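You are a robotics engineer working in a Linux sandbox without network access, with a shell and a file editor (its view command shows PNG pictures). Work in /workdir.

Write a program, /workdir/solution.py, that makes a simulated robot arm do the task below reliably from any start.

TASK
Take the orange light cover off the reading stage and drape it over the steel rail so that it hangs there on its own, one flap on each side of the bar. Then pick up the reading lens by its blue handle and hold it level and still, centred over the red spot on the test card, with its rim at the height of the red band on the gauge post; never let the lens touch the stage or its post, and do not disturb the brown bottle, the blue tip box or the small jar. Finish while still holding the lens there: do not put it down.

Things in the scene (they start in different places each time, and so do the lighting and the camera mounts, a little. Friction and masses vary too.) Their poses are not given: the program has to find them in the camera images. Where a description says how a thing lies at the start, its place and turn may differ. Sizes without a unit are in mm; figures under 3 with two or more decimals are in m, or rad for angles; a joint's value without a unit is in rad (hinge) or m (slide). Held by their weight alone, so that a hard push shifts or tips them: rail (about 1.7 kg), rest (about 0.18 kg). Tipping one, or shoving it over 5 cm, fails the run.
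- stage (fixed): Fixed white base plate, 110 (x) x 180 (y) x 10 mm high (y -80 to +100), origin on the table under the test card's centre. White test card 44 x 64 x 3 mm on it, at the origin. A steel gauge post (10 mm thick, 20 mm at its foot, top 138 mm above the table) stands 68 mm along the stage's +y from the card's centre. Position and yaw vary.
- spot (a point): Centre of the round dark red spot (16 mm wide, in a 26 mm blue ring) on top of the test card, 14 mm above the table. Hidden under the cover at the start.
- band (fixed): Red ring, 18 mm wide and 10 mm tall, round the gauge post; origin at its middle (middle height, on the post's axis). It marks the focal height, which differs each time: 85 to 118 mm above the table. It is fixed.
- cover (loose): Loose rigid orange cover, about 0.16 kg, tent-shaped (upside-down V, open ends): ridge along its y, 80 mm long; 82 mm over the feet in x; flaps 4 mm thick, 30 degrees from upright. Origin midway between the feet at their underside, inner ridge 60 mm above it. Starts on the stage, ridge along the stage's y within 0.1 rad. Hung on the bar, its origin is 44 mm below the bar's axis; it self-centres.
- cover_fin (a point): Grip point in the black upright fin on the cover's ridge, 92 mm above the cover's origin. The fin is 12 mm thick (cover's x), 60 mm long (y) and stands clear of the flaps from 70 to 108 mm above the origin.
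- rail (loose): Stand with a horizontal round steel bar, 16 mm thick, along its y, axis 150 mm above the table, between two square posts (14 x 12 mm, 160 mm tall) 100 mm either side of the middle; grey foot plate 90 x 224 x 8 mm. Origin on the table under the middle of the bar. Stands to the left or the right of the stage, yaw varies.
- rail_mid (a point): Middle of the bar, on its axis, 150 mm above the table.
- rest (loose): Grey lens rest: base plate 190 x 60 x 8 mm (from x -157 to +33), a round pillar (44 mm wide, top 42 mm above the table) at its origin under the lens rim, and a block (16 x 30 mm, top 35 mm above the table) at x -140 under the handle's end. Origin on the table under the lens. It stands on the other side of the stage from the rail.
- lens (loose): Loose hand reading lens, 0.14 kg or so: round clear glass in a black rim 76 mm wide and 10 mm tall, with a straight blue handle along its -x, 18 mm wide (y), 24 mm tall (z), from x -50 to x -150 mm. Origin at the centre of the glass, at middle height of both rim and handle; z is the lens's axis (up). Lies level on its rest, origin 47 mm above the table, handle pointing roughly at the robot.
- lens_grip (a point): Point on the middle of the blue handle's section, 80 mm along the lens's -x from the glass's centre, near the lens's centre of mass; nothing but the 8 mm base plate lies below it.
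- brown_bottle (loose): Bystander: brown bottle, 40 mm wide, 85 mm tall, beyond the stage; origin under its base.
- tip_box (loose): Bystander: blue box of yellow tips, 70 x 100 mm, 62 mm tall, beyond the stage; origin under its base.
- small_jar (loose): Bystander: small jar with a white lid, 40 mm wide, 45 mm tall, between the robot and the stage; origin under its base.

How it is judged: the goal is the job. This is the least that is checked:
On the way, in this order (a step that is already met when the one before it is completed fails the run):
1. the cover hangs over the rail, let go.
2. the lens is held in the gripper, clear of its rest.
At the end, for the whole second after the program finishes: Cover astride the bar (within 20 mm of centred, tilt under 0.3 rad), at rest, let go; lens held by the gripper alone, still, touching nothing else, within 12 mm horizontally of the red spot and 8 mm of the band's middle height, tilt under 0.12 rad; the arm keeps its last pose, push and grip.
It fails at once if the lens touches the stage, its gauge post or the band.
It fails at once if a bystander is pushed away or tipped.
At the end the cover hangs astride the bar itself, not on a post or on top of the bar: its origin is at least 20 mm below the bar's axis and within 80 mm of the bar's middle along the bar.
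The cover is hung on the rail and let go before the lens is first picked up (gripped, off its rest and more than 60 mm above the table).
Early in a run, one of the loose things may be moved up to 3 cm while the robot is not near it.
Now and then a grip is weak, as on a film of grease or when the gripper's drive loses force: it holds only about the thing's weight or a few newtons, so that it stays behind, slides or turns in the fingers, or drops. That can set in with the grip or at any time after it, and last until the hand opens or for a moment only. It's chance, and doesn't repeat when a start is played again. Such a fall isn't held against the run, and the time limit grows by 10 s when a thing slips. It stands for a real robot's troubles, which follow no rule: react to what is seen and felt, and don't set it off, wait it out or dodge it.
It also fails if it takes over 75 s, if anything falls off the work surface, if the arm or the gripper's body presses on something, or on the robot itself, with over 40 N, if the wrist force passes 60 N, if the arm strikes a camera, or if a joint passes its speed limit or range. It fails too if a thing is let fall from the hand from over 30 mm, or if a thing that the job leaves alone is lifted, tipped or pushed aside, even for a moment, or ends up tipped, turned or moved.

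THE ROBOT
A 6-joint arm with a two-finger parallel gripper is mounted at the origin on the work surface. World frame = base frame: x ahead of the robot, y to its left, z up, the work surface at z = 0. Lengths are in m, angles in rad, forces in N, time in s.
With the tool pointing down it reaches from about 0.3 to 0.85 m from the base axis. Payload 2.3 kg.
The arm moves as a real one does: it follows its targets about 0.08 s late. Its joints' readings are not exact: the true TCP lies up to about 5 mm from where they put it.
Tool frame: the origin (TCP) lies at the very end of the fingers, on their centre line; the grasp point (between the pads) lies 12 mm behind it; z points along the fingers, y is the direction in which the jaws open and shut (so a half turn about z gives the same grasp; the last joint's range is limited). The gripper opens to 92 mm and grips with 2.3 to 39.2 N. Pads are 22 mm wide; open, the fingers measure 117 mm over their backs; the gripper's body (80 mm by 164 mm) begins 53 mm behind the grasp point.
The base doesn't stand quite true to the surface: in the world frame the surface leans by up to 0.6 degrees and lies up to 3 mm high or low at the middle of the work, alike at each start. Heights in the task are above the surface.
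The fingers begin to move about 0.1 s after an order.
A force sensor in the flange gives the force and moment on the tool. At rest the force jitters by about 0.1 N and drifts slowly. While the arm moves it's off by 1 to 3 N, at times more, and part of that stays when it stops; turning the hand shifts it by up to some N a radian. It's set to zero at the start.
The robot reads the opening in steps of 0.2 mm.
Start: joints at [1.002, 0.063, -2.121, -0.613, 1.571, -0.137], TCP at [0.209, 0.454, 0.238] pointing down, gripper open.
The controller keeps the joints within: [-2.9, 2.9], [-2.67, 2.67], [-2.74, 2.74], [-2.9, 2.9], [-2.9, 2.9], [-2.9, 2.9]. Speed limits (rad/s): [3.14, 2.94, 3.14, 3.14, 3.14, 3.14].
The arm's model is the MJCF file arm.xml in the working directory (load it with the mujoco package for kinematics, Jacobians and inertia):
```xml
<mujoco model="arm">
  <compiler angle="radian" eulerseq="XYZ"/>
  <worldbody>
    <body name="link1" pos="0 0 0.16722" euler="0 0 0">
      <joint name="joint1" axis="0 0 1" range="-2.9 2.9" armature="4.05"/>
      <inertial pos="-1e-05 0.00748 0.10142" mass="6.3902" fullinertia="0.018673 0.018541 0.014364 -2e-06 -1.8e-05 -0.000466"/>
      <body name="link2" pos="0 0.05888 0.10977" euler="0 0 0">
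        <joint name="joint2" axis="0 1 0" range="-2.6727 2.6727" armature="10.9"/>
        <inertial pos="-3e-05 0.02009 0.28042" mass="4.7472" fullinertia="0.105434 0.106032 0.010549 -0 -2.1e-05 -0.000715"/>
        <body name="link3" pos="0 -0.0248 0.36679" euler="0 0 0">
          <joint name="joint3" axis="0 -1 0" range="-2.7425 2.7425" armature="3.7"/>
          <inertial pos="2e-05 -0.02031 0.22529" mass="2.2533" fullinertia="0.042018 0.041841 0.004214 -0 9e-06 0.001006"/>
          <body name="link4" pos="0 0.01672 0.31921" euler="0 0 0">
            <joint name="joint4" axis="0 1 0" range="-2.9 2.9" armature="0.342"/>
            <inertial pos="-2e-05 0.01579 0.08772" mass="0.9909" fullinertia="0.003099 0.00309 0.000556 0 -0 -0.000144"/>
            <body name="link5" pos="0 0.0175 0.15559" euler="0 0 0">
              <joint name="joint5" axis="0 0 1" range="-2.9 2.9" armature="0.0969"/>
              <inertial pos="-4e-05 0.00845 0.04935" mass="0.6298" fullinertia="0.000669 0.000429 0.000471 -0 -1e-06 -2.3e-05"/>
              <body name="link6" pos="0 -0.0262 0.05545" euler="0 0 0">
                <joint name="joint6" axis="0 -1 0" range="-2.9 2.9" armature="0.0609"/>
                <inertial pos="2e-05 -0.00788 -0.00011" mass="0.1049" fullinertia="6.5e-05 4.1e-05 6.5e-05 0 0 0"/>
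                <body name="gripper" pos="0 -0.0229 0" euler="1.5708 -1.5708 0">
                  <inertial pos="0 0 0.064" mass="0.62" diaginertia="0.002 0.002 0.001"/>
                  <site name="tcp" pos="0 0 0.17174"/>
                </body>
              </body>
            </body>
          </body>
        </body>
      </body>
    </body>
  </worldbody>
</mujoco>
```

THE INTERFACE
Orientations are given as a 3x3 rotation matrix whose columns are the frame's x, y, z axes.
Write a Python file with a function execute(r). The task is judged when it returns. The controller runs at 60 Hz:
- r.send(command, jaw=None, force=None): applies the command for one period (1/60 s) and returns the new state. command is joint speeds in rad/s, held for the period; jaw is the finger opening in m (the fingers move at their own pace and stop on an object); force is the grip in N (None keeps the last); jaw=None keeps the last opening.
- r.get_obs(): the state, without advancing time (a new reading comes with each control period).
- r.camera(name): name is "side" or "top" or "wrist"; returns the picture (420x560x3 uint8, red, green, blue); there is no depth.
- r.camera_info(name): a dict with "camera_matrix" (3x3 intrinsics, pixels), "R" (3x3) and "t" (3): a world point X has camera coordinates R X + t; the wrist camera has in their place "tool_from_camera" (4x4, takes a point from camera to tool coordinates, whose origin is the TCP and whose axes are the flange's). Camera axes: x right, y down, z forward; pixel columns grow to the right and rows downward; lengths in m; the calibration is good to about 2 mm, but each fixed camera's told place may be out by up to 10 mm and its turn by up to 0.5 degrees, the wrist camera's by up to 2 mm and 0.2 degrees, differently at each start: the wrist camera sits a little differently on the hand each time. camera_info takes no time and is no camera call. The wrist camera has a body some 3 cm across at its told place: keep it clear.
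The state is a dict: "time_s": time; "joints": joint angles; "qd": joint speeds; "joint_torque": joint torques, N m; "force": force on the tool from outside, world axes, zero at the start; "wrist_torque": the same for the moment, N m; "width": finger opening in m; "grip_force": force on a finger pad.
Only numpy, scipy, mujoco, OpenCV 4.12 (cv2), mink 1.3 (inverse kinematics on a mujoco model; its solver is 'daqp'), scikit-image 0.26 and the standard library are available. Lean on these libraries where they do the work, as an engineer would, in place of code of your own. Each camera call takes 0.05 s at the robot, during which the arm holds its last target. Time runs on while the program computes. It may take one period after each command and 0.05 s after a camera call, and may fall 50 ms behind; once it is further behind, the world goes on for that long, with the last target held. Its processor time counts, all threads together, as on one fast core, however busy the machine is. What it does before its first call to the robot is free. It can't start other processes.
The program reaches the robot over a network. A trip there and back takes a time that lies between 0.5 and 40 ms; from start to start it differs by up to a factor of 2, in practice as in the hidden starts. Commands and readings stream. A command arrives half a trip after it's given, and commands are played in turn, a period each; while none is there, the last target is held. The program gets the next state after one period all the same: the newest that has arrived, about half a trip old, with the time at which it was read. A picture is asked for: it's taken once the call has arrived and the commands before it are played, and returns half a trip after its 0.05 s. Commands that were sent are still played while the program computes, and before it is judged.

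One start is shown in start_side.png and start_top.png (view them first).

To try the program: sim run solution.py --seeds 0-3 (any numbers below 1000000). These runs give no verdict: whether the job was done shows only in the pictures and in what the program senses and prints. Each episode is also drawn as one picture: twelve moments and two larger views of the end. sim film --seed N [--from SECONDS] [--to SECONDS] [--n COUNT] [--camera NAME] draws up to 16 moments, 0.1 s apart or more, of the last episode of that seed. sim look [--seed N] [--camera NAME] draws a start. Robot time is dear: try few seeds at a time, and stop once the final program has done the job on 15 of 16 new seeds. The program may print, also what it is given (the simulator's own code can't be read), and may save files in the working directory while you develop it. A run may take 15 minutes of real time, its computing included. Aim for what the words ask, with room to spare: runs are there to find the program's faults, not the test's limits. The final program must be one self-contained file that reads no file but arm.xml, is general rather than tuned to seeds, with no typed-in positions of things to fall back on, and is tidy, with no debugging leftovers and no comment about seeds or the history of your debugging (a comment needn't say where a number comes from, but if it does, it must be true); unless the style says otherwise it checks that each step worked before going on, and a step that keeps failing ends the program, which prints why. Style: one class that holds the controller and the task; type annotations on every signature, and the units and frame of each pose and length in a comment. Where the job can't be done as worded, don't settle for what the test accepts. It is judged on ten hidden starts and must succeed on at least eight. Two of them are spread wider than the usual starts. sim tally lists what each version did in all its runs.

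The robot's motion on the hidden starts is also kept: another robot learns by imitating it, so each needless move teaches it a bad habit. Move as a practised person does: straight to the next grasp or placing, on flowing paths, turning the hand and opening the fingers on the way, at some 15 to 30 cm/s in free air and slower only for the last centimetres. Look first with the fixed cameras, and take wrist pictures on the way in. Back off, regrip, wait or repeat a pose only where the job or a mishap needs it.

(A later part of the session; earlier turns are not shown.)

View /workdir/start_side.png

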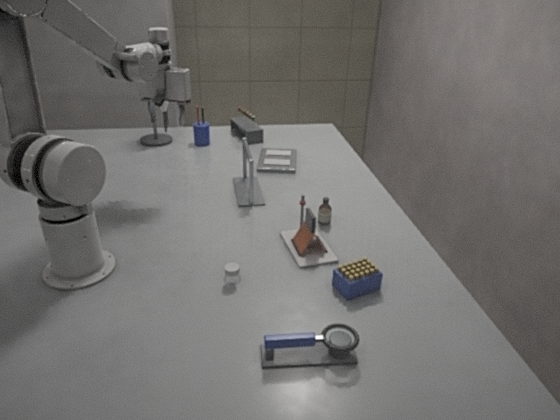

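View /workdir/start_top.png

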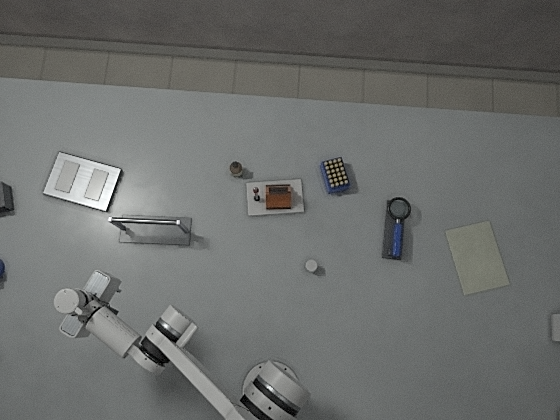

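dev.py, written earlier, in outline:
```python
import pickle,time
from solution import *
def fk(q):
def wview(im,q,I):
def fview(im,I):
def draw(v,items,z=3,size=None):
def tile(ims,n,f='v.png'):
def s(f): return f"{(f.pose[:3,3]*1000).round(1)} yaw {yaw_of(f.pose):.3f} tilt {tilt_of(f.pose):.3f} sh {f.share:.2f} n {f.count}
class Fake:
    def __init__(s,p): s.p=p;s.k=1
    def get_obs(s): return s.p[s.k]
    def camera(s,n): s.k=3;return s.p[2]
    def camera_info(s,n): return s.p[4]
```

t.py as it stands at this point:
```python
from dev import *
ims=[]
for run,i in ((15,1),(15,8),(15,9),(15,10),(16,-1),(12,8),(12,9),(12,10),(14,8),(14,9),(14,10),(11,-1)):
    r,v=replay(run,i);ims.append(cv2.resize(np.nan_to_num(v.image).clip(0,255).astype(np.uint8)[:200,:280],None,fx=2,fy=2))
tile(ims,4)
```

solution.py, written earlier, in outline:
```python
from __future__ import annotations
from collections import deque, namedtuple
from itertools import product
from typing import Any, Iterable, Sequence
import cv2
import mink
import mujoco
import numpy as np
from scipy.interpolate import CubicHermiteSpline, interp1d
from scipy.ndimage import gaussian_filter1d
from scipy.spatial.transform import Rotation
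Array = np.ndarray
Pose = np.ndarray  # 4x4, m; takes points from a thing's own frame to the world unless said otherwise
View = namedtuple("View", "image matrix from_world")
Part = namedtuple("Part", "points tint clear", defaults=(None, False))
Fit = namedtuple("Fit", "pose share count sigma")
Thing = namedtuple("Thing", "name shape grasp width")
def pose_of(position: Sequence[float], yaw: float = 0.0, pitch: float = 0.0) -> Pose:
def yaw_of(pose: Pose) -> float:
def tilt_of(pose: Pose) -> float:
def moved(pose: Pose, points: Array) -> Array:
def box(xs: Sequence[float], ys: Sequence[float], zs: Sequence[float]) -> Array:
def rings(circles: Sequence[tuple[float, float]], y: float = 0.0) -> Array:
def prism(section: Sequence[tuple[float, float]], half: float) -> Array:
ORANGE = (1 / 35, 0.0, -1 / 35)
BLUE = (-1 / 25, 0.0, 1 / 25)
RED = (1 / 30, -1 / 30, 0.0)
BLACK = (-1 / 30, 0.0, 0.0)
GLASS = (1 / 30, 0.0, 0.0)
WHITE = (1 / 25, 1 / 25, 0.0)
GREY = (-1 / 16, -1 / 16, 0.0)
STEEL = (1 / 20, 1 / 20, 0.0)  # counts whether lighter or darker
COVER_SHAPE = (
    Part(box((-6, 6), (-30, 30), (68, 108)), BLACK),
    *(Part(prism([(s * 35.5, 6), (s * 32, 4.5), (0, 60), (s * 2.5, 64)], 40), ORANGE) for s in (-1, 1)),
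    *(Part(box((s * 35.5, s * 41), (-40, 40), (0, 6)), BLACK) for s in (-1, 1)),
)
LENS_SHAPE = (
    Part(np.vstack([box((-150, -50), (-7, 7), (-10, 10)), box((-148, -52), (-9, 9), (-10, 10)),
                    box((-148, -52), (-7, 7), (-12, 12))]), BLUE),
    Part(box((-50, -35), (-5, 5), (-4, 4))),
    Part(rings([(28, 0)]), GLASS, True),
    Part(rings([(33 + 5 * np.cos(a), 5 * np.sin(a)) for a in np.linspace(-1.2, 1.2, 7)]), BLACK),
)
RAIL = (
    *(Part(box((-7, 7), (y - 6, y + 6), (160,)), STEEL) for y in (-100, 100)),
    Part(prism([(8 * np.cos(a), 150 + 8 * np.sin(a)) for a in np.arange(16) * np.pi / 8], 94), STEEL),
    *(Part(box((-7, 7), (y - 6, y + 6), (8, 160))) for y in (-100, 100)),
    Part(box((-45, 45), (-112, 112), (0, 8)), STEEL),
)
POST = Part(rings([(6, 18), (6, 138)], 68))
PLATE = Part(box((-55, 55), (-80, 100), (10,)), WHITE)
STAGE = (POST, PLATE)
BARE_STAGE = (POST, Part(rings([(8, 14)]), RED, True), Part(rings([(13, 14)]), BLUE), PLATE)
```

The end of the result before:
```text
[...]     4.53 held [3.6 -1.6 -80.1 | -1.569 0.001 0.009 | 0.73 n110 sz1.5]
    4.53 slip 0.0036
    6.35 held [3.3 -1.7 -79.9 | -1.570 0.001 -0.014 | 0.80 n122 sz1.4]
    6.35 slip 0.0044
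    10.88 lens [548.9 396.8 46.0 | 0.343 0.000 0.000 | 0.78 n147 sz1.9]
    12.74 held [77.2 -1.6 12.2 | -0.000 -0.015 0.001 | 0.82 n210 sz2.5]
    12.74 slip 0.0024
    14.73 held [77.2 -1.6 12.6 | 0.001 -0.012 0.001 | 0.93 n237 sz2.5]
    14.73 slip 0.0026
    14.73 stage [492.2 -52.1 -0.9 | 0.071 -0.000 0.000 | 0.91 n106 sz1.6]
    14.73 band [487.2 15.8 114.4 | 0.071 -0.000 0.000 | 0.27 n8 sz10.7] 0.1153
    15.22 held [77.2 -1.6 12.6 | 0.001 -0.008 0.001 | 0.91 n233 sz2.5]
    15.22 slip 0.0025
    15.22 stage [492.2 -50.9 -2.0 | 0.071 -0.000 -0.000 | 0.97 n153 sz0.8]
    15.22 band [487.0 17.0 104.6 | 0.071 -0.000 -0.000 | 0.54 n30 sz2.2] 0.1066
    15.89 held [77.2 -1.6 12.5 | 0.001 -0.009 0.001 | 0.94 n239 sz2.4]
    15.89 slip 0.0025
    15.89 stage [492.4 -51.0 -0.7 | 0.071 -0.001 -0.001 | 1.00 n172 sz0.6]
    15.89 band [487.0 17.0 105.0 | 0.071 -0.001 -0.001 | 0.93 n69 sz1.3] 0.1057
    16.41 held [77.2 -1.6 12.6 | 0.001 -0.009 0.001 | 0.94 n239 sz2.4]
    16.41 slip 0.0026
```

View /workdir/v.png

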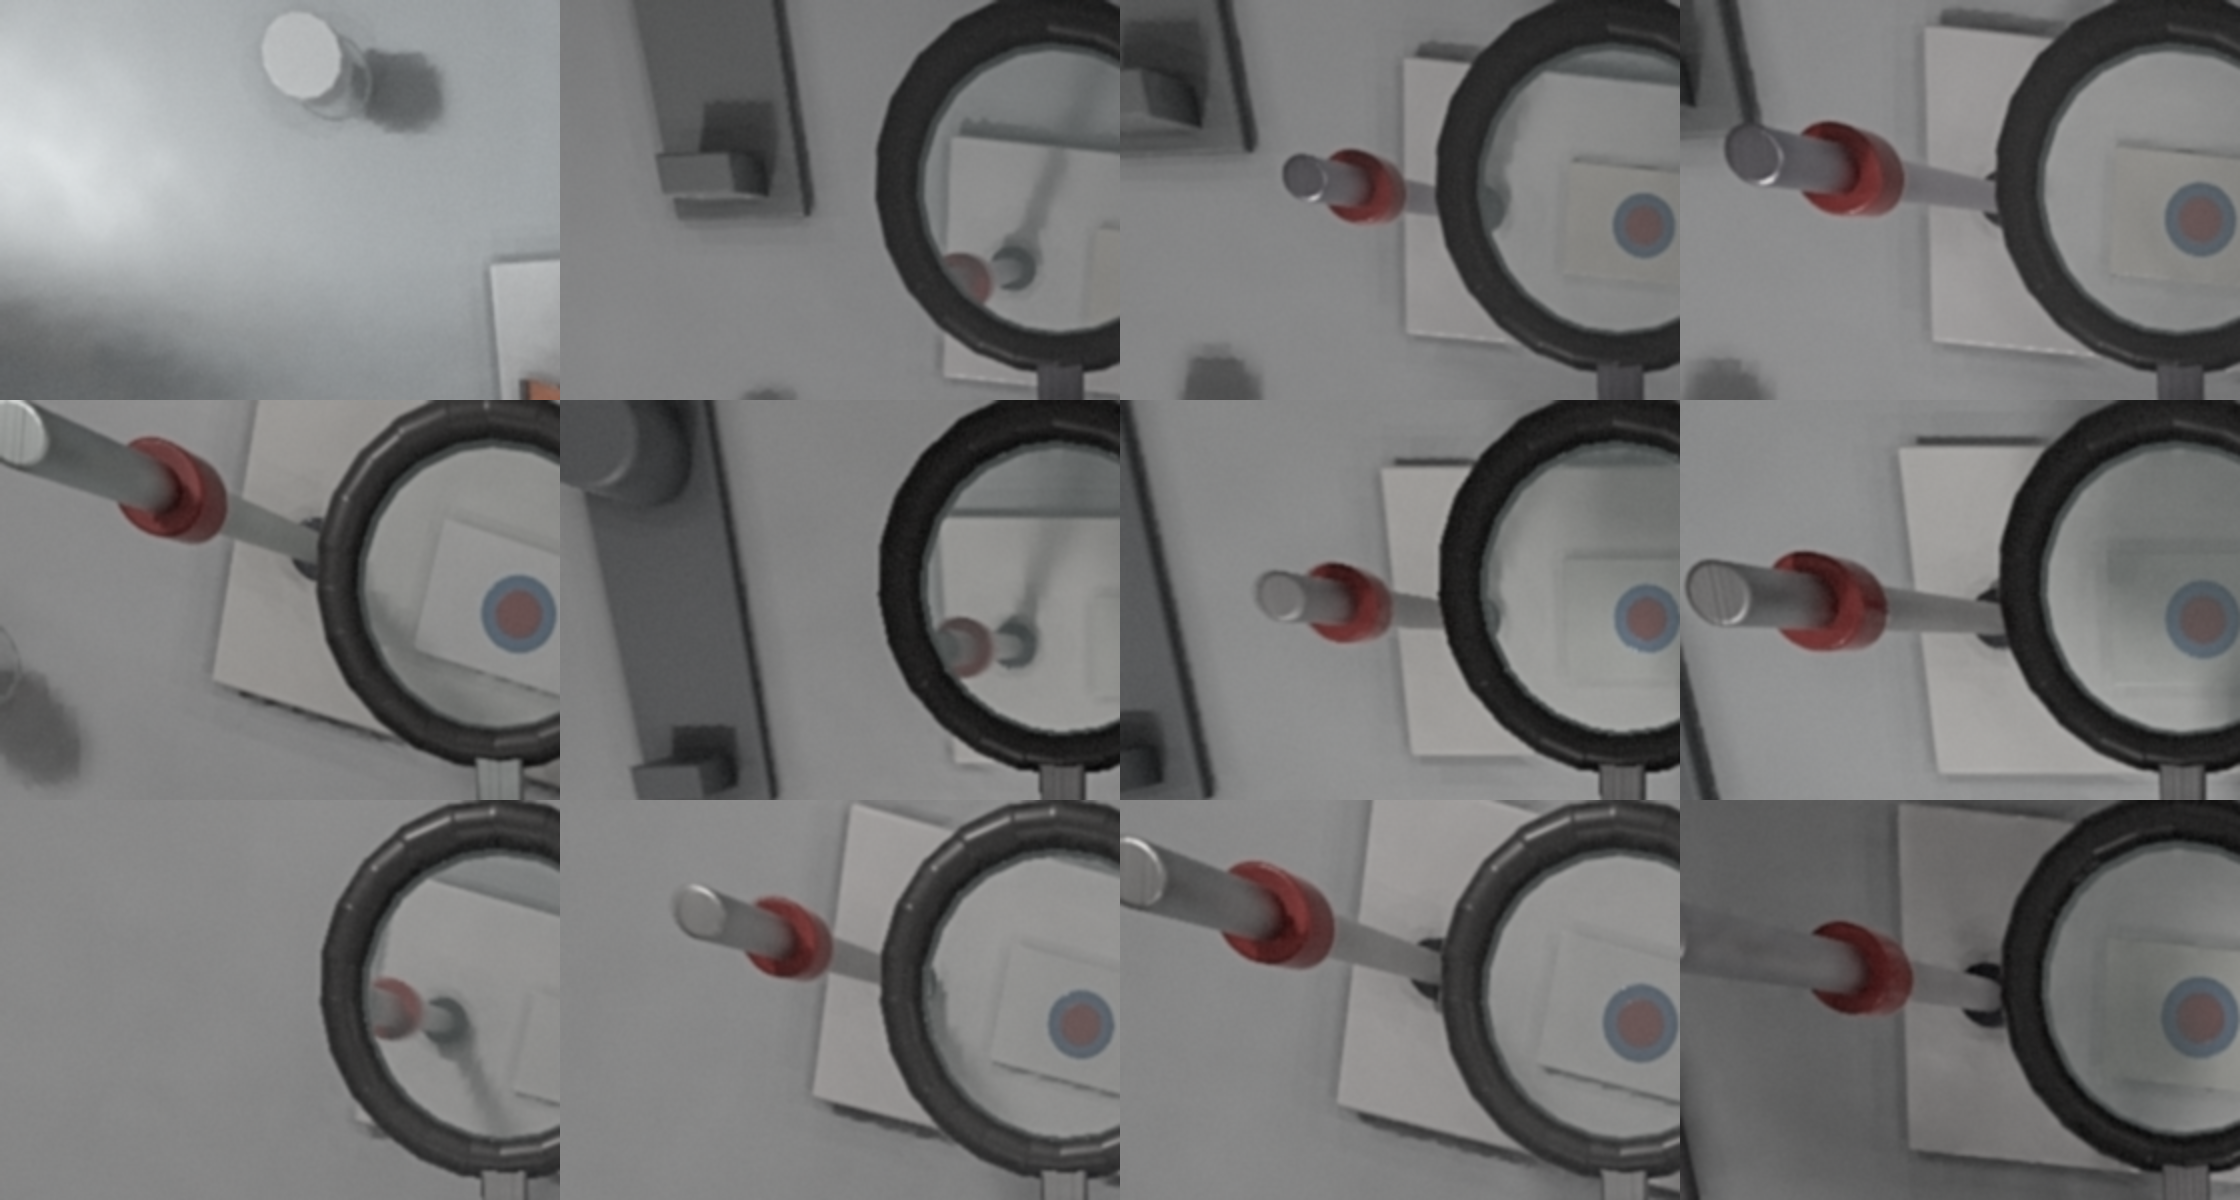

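```bash
cd /workdir; cat > t.py <<'E'
from dev import *
import solution
ims=[]
for run in (0,1,2,4,5,6,7,8,9,10,11,12,13,14,15,16):
    r,v=replay(run,-1);v=without(v,LENS.shape,r.hand_seen@np.linalg.inv(LENS.grasp))
    g=r.hand_seen@np.linalg.inv(LENS.grasp);g=pose_of((*g[:2,3],0),yaw_of(g))
    st=find(v,BARE_STAGE,g,.01,.8,.006,.008);row=[]
    for tint,rad in ((RED,9),((1/60,-1/35,0),9),((1/100,-1/40,0),9),((1/100,-1/40,0),8.6)):
        B=(BAND[0],Part(rings([(rad-.7,-5),(rad,-4.3),(rad,4.3),(rad-.7,5)]) if rad==9 else rings([(rad,-5),(rad,5)]),tint))
        b=refine(v,B,search(v,B,st.pose@pose_of((0,POST_Y,.1)),0,0,.025),(.0007,.0007,.02,0,0,0),3)
        e=np.linalg.inv(st.pose)@b.pose
        row.append('h%.1f dy%.1f s%.2f'%(e[2,3]*1000,e[1,3]*1000-68,b.share))
        if len(row)==2: ims.append(draw(v,[(B,b.pose)],5,400))
    print(run,round(st.share,2),' | '.join(row))
tile(ims,6)
E
python t.py
```

View /workdir/v.png

```bash
cd /workdir; python -c "
import cv2
i=cv2.imread('v2.png');cv2.imwrite('v2.png',i[-840:])
import pickle,numpy as np
from dev import fk
R=pickle.load(open('d/run16.pkl','rb'));last=0
for o,j in R['st']:
    if abs(o['grip_force']-last)>2: print(round(o['time_s'],2),round(o['grip_force'],1),round(o['width'],4),(fk(o['joints'])[:3,3]*1000).round());last=o['grip_force']
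"
```

```text
0 1.0 h92.8 dy0.0 s0.81 | h92.9 dy-0.0 s0.90 | h92.9 dy-0.0 s0.90 | h93.1 dy-0.1 s0.93
1 0.87 h113.4 dy0.1 s0.83 | h113.5 dy0.1 s1.00 | h113.5 dy0.1 s1.00 | h114.0 dy-0.2 s1.00
2 1.0 h115.5 dy0.1 s0.82 | h115.6 dy0.1 s0.98 | h115.6 dy0.1 s0.98 | h115.8 dy-0.1 s0.95
4 0.99 h113.1 dy-0.0 s1.00 | h113.4 dy-0.0 s1.00 | h113.4 dy-0.0 s1.00 | h113.4 dy-0.1 s0.97
5 0.86 h106.4 dy-0.0 s0.75 | h106.8 dy-0.0 s1.00 | h106.8 dy-0.0 s1.00 | h106.8 dy-0.1 s1.00
6 1.0 h120.8 dy0.2 s0.98 | h121.1 dy0.2 s0.95 | h121.1 dy0.2 s0.95 | h121.5 dy-0.0 s1.00
7 1.0 h96.4 dy0.2 s0.82 | h96.8 dy0.1 s0.98 | h96.8 dy0.1 s0.94 | h97.1 dy-0.0 s1.00
8 0.9 h91.2 dy0.1 s0.95 | h91.2 dy0.1 s0.94 | h91.3 dy0.1 s0.91 | h91.6 dy-0.1 s0.95
9 0.77 h88.9 dy0.1 s0.69 | h89.1 dy0.1 s0.92 | h89.2 dy0.1 s0.90 | h89.6 dy-0.1 s0.98
10 0.97 h94.2 dy0.1 s0.95 | h94.4 dy0.1 s0.98 | h94.4 dy0.1 s0.98 | h94.6 dy-0.1 s0.97
11 0.9 h91.2 dy0.1 s0.98 | h91.3 dy0.1 s0.94 | h91.3 dy0.1 s0.91 | h91.7 dy-0.0 s0.98
12 0.92 h112.3 dy0.1 s0.81 | h112.3 dy0.1 s0.98 | h112.3 dy0.1 s0.98 | h112.4 dy-0.1 s1.00
13 1.0 h99.4 dy0.1 s0.86 | h99.3 dy0.1 s1.00 | h99.3 dy0.1 s1.00 | h99.5 dy-0.1 s0.98
14 0.99 h106.1 dy0.1 s0.93 | h106.3 dy0.1 s0.97 | h106.3 dy0.1 s0.97 | h106.7 dy-0.1 s1.00
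15 0.99 h113.1 dy0.0 s0.68 | h113.1 dy0.1 s0.97 | h113.1 dy0.1 s0.97 | h113.3 dy-0.0 s0.98
16 1.0 h102.1 dy0.1 s0.66 | h102.0 dy0.1 s1.00 | h102.0 dy0.1 s1.00 | h102.3 dy-0.1 s1.00
```

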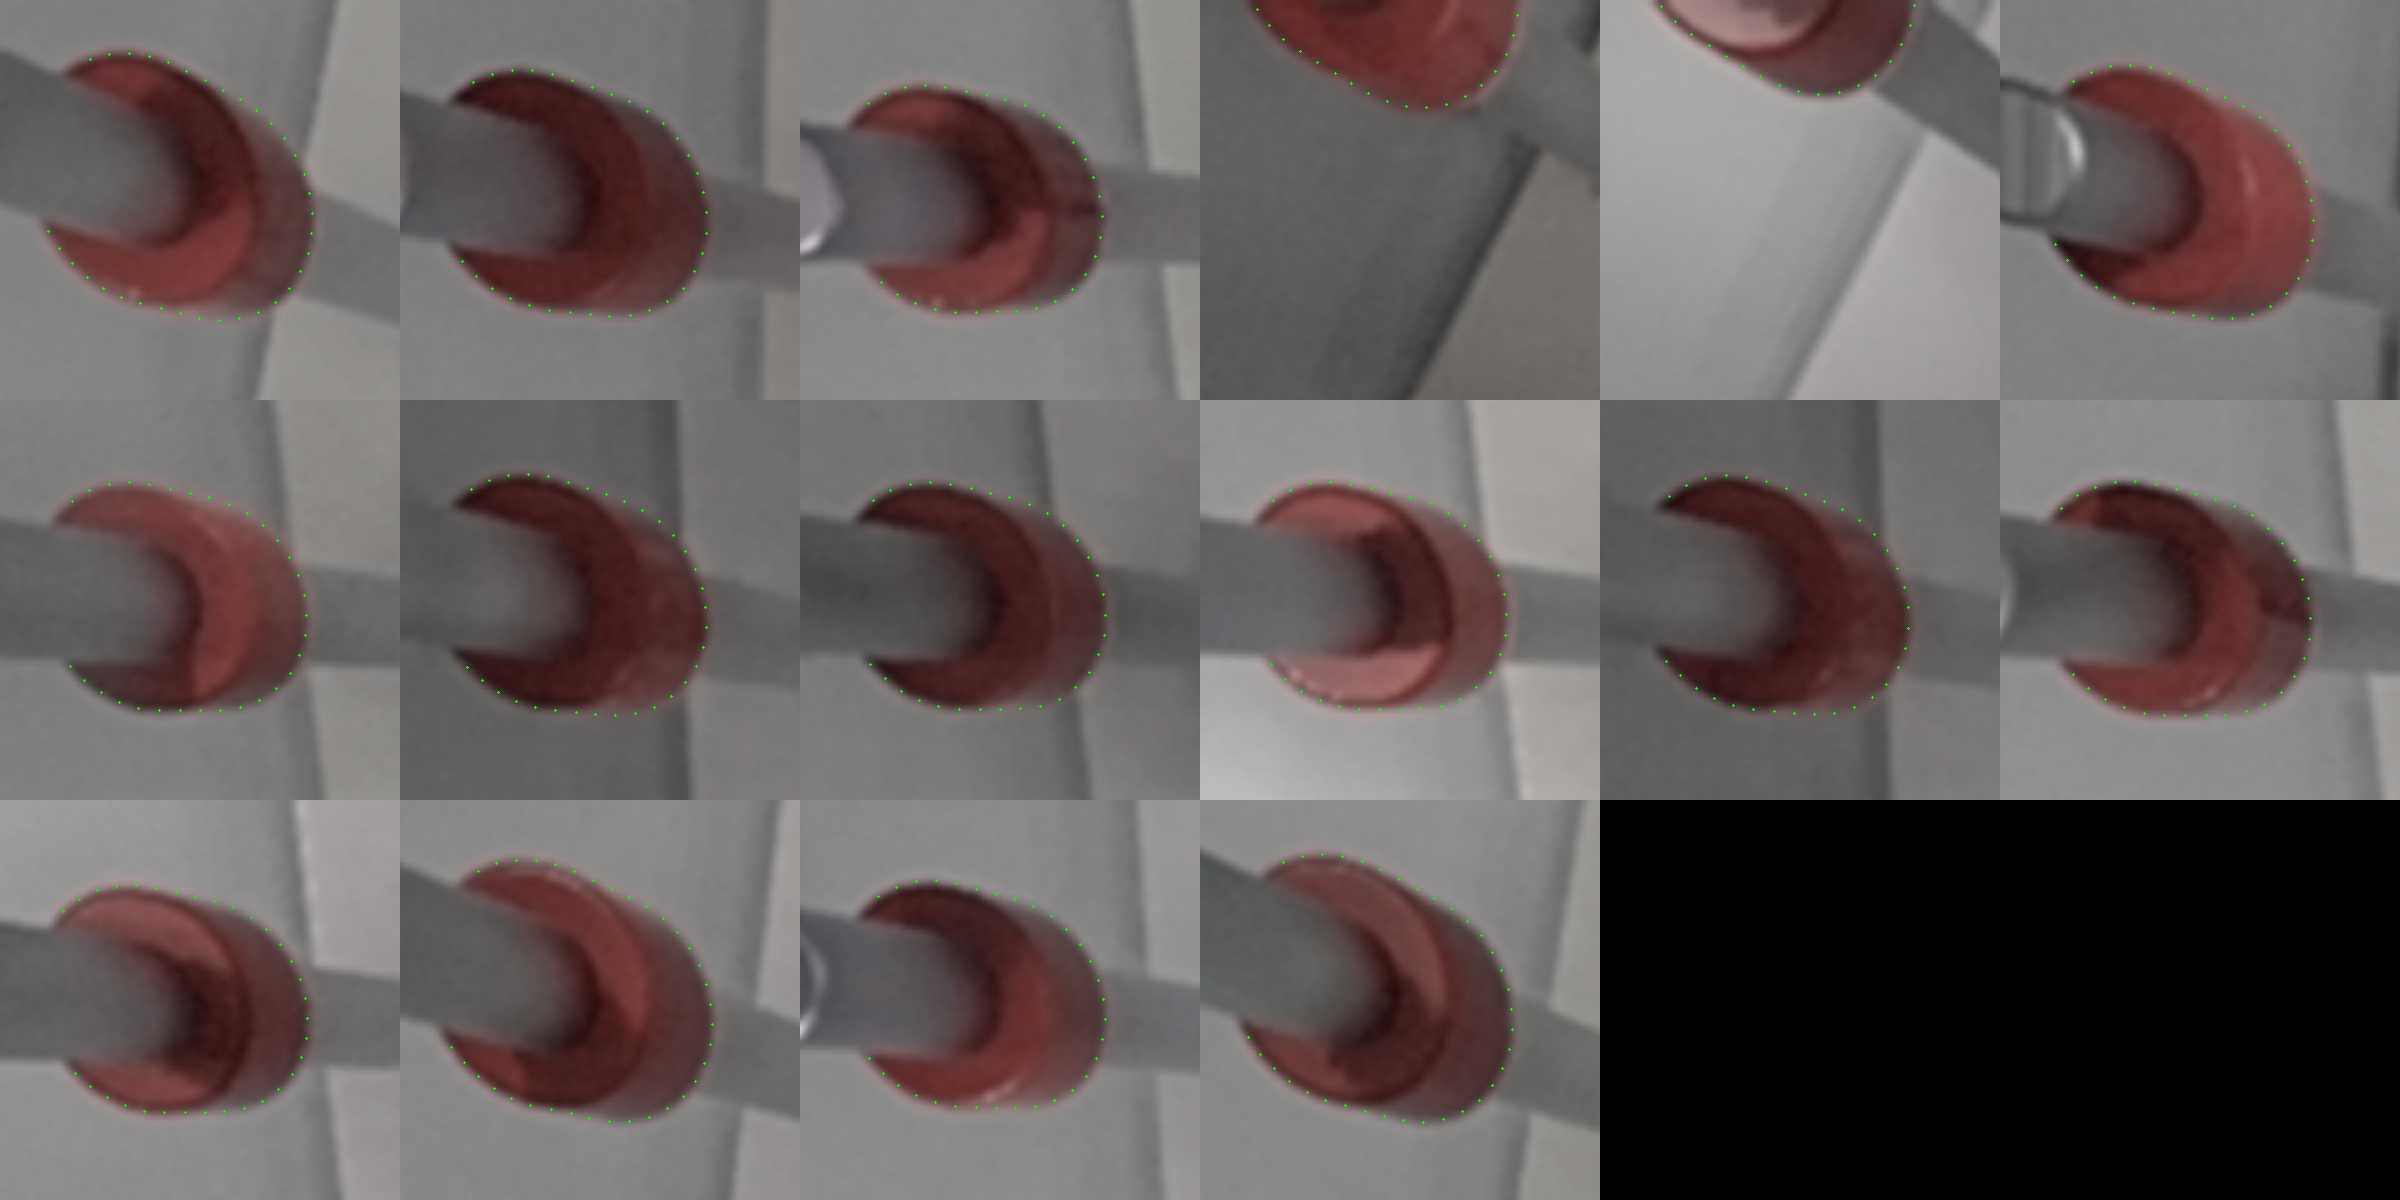

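```text
4.33 30.0 0.0119 [ 533. -105.   87.]
7.46 0.0 0.0124 [ 456. -390.  185.]
12.37 30.0 0.0179 [448. 325.  33.]
12.57 23.2 0.0179 [448. 325.  35.]
12.58 17.0 0.0179 [448. 325.  35.]
12.6 14.7 0.0179 [448. 325.  36.]
12.73 39.0 0.0179 [448. 326.  54.]
12.78 30.0 0.0179 [450. 327.  62.]
17.34 0.0 0.0183 [450. 326.  40.]
20.04 30.0 0.0179 [449. 327.  33.]
20.24 27.5 0.0179 [448. 326.  35.]
20.26 24.9 0.0179 [448. 326.  36.]
20.31 22.8 0.0179 [448. 326.  40.]
21.82 0.0 0.0183 [449. 327.  35.]
24.54 30.0 0.0179 [448. 327.  33.]
```

```bash
cd /workdir; awk "/^seed 34: /{f=1} /saved/{if(f)exit} f" o1.txt | grep -E "band|stage|lens|held "; cat > t.py <<'E'
from dev import *
ims=[]
B=(BAND[0],Part(rings([(8.3,-5),(9,-4.3),(9,4.3),(8.3,5)]),(1/60,-1/35,0)))
for run in (6,1,15,9):
    r,v=replay(run,-1);v0=v;v=without(v,LENS.shape,r.hand_seen@np.linalg.inv(LENS.grasp))
    g=r.hand_seen@np.linalg.inv(LENS.grasp);g=pose_of((*g[:2,3],0),yaw_of(g))
    st=find(v,BARE_STAGE,g,.01,.8,.006,.008)
    b=refine(v,B,search(v,B,st.pose@pose_of((0,POST_Y,.1)),0,0,.025),(.0007,.0007,.02,0,0,0),3)
    b2=refine(v,B,b.pose,(.02,.02,.03,0,0,0),3)
    print(s(st),s(b),s(b2))
    ims.append(draw(v0,[(BARE_STAGE,st.pose),(B,b.pose),((Part(rings([(5,138)],68),RED),),st.pose)],3)[:650,:1200])
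tile(ims,2)
E
python t.py
```

View /workdir/v.png

```text
    2.42 stage [483.8 33.6 -1.3 | 0.090 -0.000 -0.000 | 0.98 n120 sz1.7]
    2.42 band [477.3 101.2 118.3 | 0.090 -0.000 -0.000 | 1.00 n30 sz7.5] 0.1196
    4.37 held [2.0 -0.4 -80.7 | -1.571 0.000 0.006 | 0.86 n127 sz1.4]
    6.46 held [1.8 -0.4 -80.7 | -1.571 0.001 -0.000 | 0.93 n137 sz1.4]
    10.97 lens [656.7 -298.0 48.9 | 0.276 -0.000 -0.000 | 0.94 n148 sz1.7]
    12.87 held [80.0 0.7 12.3 | 0.000 -0.018 0.001 | 0.81 n202 sz2.5]
    14.49 held [80.1 0.7 12.4 | 0.000 -0.009 0.001 | 0.92 n229 sz2.4]
    14.49 stage [482.0 35.1 -2.0 | 0.087 -0.000 -0.001 | 1.00 n146 sz1.4]
    14.49 band [475.5 102.9 119.9 | 0.087 -0.000 -0.001 | 0.92 n48 sz1.4] 0.1219
    15.45 held [80.1 0.7 12.3 | 0.000 -0.008 0.001 | 0.92 n230 sz2.4]
    15.45 stage [481.9 34.7 -1.2 | 0.087 -0.001 -0.001 | 1.00 n171 sz0.7]
    15.45 band [475.1 102.7 120.3 | 0.087 -0.001 -0.001 | 0.74 n52 sz1.4] 0.1214
    Done: the cover hangs on the rail and the lens is held over the spot.
[481.9  34.8  -1.2] yaw 0.086 tilt 0.001 sh 1.00 n 175 sig [0.3 0.3 0.7] [474.9 102.7 119.9] yaw 0.086 tilt 0.001 sh 0.95 n 63 sig [0.2 0.6 1.2] [474.8 103.5 118.5] yaw 0.086 tilt 0.001 sh 1.00 n 66 sig [0.2 1.4 2.5]
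[5.352e+02 1.740e+01 3.000e-01] yaw -0.080 tilt 0.001 sh 0.87 n 150 sig [0.3 0.3 0.7] [539.9  85.2 113.8] yaw -0.080 tilt 0.001 sh 1.00 n 66 sig [0.2 0.6 1.2] [539.9  85.5 113.3] yaw -0.080 tilt 0.001 sh 1.00 n 66 sig [0.2 1.4 2.5]
[532.6 -35.1  -0.6] yaw 0.070 tilt 0.001 sh 0.99 n 185 sig [0.3 0.3 0.7] [527.   32.8 112.5] yaw 0.070 tilt 0.001 sh 0.97 n 60 sig [0.2 0.6 1.3] [526.9  33.1 111.9] yaw 0.070 tilt 0.001 sh 1.00 n 62 sig [0.3 1.5 2.8]
[635.1 -76.1  -1.6] yaw 0.264 tilt 0.001 sh 0.77 n 158 sig [0.2 0.3 0.5] [616.9 -10.5  87.5] yaw 0.264 tilt 0.001 sh 0.92 n 57 sig [0.2 0.6 1.3] [616.8 -10.1  86.8] yaw 0.264 tilt 0.001 sh 0.94 n 58 sig [0.3 1.5 2.8]
```

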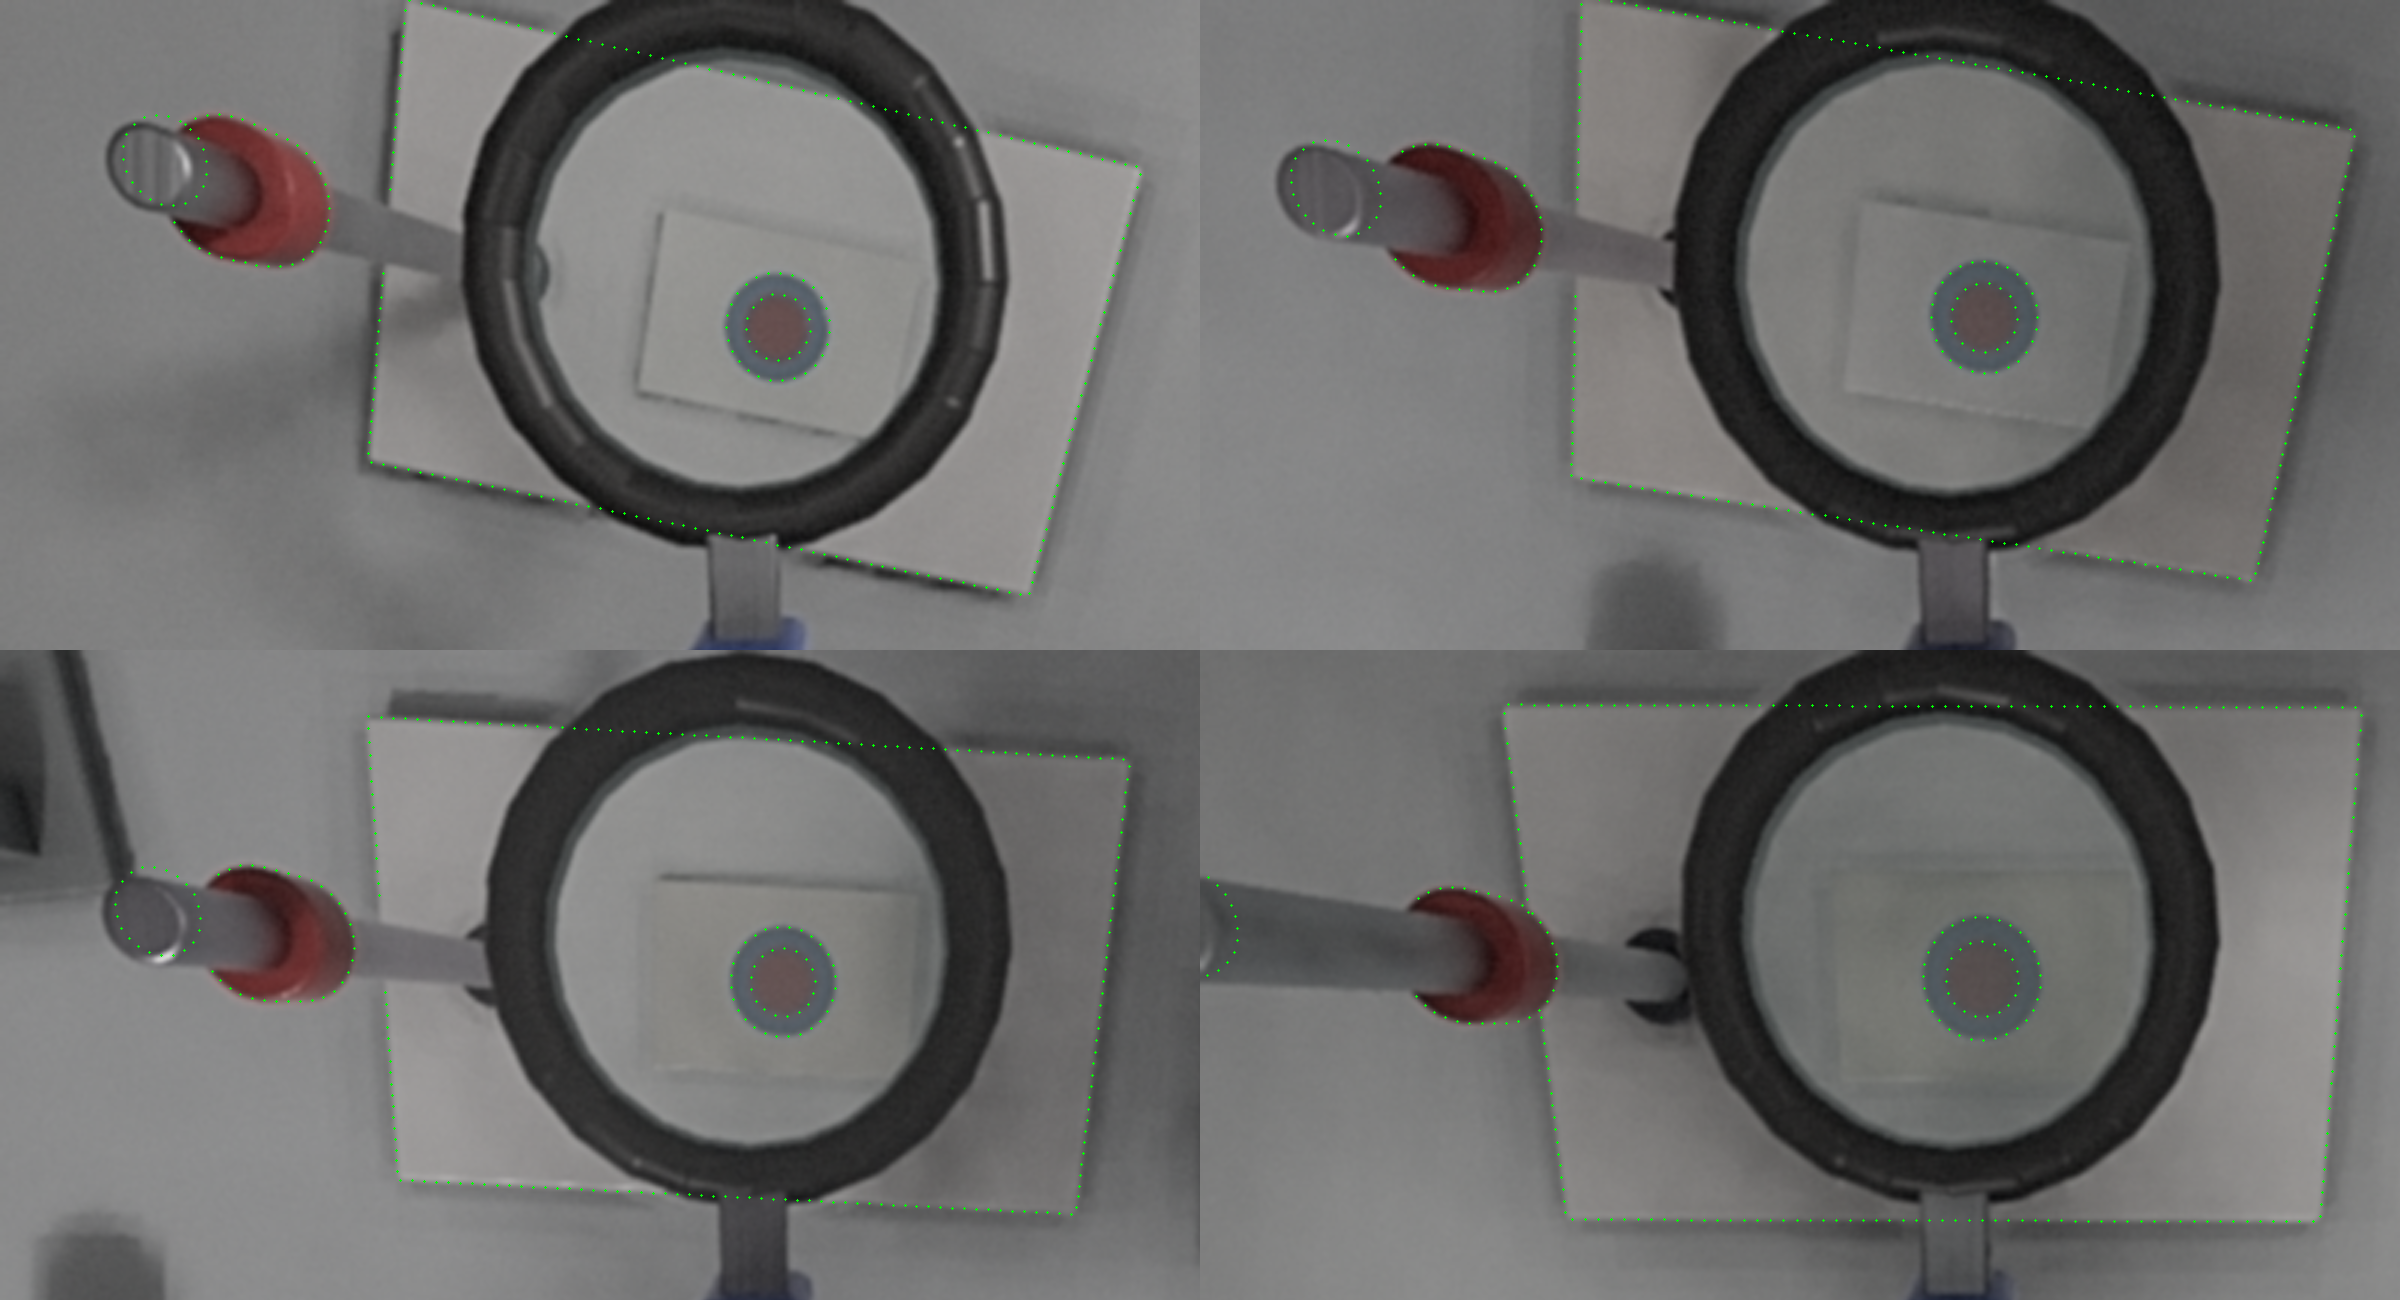

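```bash
cd /workdir; cat > t.py <<'E'
from dev import *
TOP=(Part(rings([(5,0)]),STEEL),)
log,pics,I=pickle.load(open('d/ex.pkl','rb'))
from scipy.interpolate import CubicHermiteSpline as H
ims=[]
def go(tag,v,st):
    g=st.pose@pose_of((0,POST_Y,.138));uv=project(v,g,np.zeros((1,3)))[0]
    if not(15<uv[0]<545 and 15<uv[1]<300): return
    f=refine(v,TOP,search(v,TOP,g,.004,0,0,.0005),(.002,.002,0,0,0,0),2)
    fr=refine(v,BARE_STAGE if tag>=0 else STAGE,st.pose,(.01,.01,.01,.1,.1,.1),3)
    print(tag,uv.round(),'px',(project(v,f.pose,np.zeros((1,3)))[0]-uv).round(1),'world',((f.pose-g)[:2,3]*1000).round(1),round(f.share,2),'free normal',fr.pose[:2,2].round(3))
    ims.append(draw(v,[(TOP,f.pose)],6,300))
for i in (0,1,2,4,5,6,12,13):
    a,im,b,n=pics[i];v=wview(im,H([a['time_s'],b['time_s']],[a['joints'],b['joints']],[a['qd'],b['qd']])(b['time_s']-.05),I)
    go(-1,v,find(v,STAGE,pose_of((.603,-.054,0),-.294),.01,.05,.006))
for run in (0,1,2,4,5,6,7,8,9,10,11,12,13,14,15,16):
    r,v=replay(run,-1);v=without(v,LENS.shape,r.hand_seen@np.linalg.inv(LENS.grasp))
    g=r.hand_seen@np.linalg.inv(LENS.grasp);g=pose_of((*g[:2,3],0),yaw_of(g))
    go(run,v,find(v,BARE_STAGE,g,.01,.8,.006))
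tile(ims,6)
E
python t.py
```

View /workdir/v.png

```text
-1 [488. 250.] px [1.1 0.9] world [ 0.8 -1.2] 0.88 free normal [-0.001 -0.008]
-1 [349. 150.] px [-0.8 -0.7] world [-0.5  0.7] 0.84 free normal [-0.005 -0.   ]
-1 [267.  85.] px [-1.2 -1.3] world [-0.6  1.2] 0.81 free normal [-0.004  0.004]
-1 [263. 129.] px [-1.9  0.7] world [-1.2 -0.1] 0.96 free normal [0.005 0.001]
-1 [259. 131.] px [-2.2  0.2] world [-1.   0.2] 0.94 free normal [-0.009  0.007]
-1 [267. 127.] px [-2.4  0.6] world [-2.2  0.1] 0.78 free normal [0.004 0.001]
-1 [104.  35.] px [-2.1  0.2] world [-0.4  1.4] 0.92 free normal [-0.006  0.001]
-1 [131.  98.] px [-1.3  1. ] world [-0.5  1.1] 0.91 free normal [-0.001  0.002]
1 [45. 62.] px [-5.   1.8] world [-0.7  1.8] 0.94 free normal [-0.008 -0.001]
2 [55. 97.] px [-4.5  2.7] world [-0.7  1.9] 0.78 free normal [-0.008 -0.001]
6 [55. 53.] px [-6.   2.2] world [-1.4  2. ] 0.87 free normal [-0.006  0.005]
12 [43. 90.] px [-2.9  3.5] world [-0.9  1.4] 0.91 free normal [-0.009  0.001]
14 [27. 36.] px [-6.5  2. ] world [-1.2  1.8] 0.91 free normal [-0.006  0.002]
15 [52. 87.] px [-4.6  2.9] world [-1.2  1.7] 0.89 free normal [-0.007  0.001]
```

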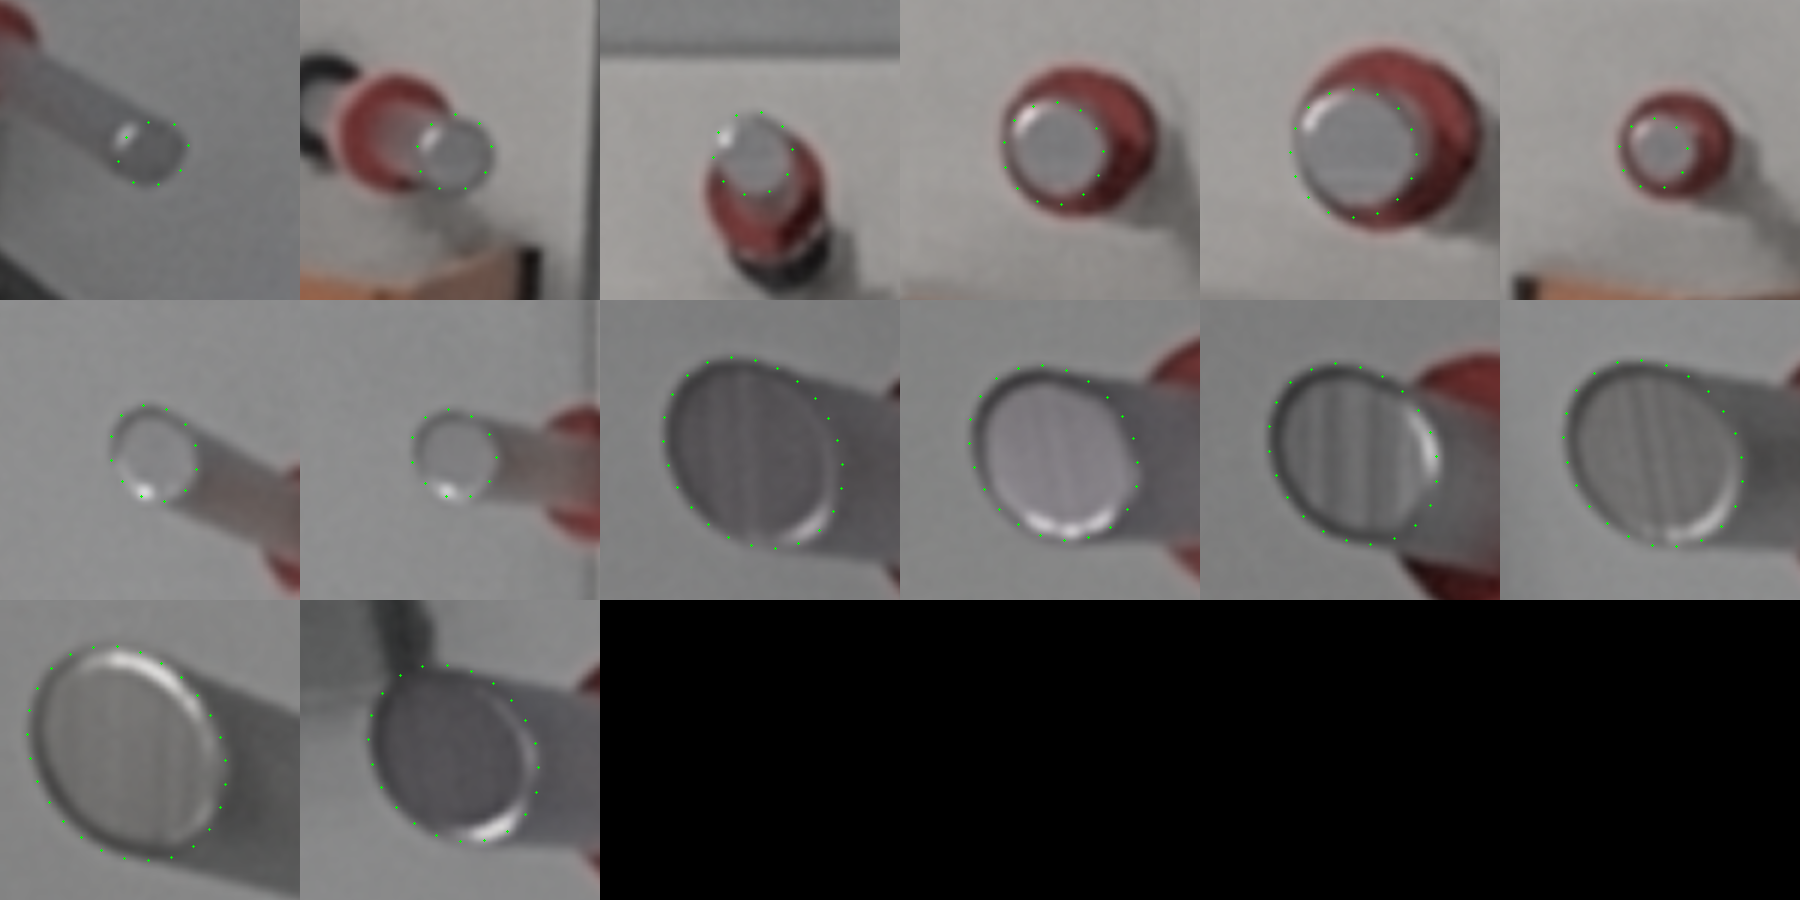

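```bash
cd /workdir; cat > t.py <<'E'
from dev import *
log,pics,I=pickle.load(open('d/ex.pkl','rb'))
im=np.mean([pics[i][1].astype(float).mean(2) for i in range(2,12)],0)
out=[]
for c in range(10,540,35):
    p=im[314:330,c:c+12].mean(1);g=np.diff(p);k=g.argmax();out.append(round(314+k+.5+(g[k+1]-g[k-1])/(2*(2*g[k]-g[k-1]-g[k+1])),2))
print(np.array(out))
# band height by view, and post-top height by two-view triangulation
from scipy.interpolate import CubicHermiteSpline as H
B=(BAND[0],Part(rings([(8.3,-5),(9,-4.3),(9,4.3),(8.3,5)]),(1/60,-1/35,0)));TOP=(Part(rings([(5,0)]),STEEL),)
def tri(rays):
    A=sum(np.eye(3)-np.outer(d,d) for c,d in rays);b=sum((np.eye(3)-np.outer(d,d))@c for c,d in rays);X=np.linalg.solve(A,b)
    return (X*1000).round(1),[round(1000*np.linalg.norm(np.cross(X-c,d)),1) for c,d in rays]
RT=[];RB=[]
for i in (0,1,2,4,5,6,12,13):
    a,im,b,n=pics[i];v=wview(im,H([a['time_s'],b['time_s']],[a['joints'],b['joints']],[a['qd'],b['qd']])(b['time_s']-.05),I)
    st=find(v,STAGE,pose_of((.603,-.054,0),-.294),.01,.05,.006);c=np.linalg.inv(v.from_world@st.pose)[:3,3]
    for M,h,L in ((TOP,.138,RT),(B,.092,RB)):
        f=refine(v,M,search(v,M,st.pose@pose_of((0,POST_Y,h)),.004,0,0,.0005),(.002,.002,0,0,0,0),2);d=(np.linalg.inv(st.pose)@f.pose)[:3,3]-c;L.append((c,d/np.linalg.norm(d)))
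print('top',tri(RT),'band',tri(RB))
E
python t.py
```

```text
[322.32 322.23 321.89 321.75 322.61 322.37 322.07 321.72 321.83 321.67
 321.57 321.02 320.77 320.79 320.73 322.51]
top (array([ -1. ,  68.1, 140.4]), [np.float64(0.4), np.float64(0.7), np.float64(0.6), np.float64(0.5), np.float64(0.2), np.float64(1.1), np.float64(0.3), np.float64(0.3)]) band (array([-0.2, 68.1, 93.7]), [np.float64(0.5), np.float64(1.4), np.float64(0.9), np.float64(0.1), np.float64(0.2), np.float64(0.2), np.float64(0.3), np.float64(0.4)])
```

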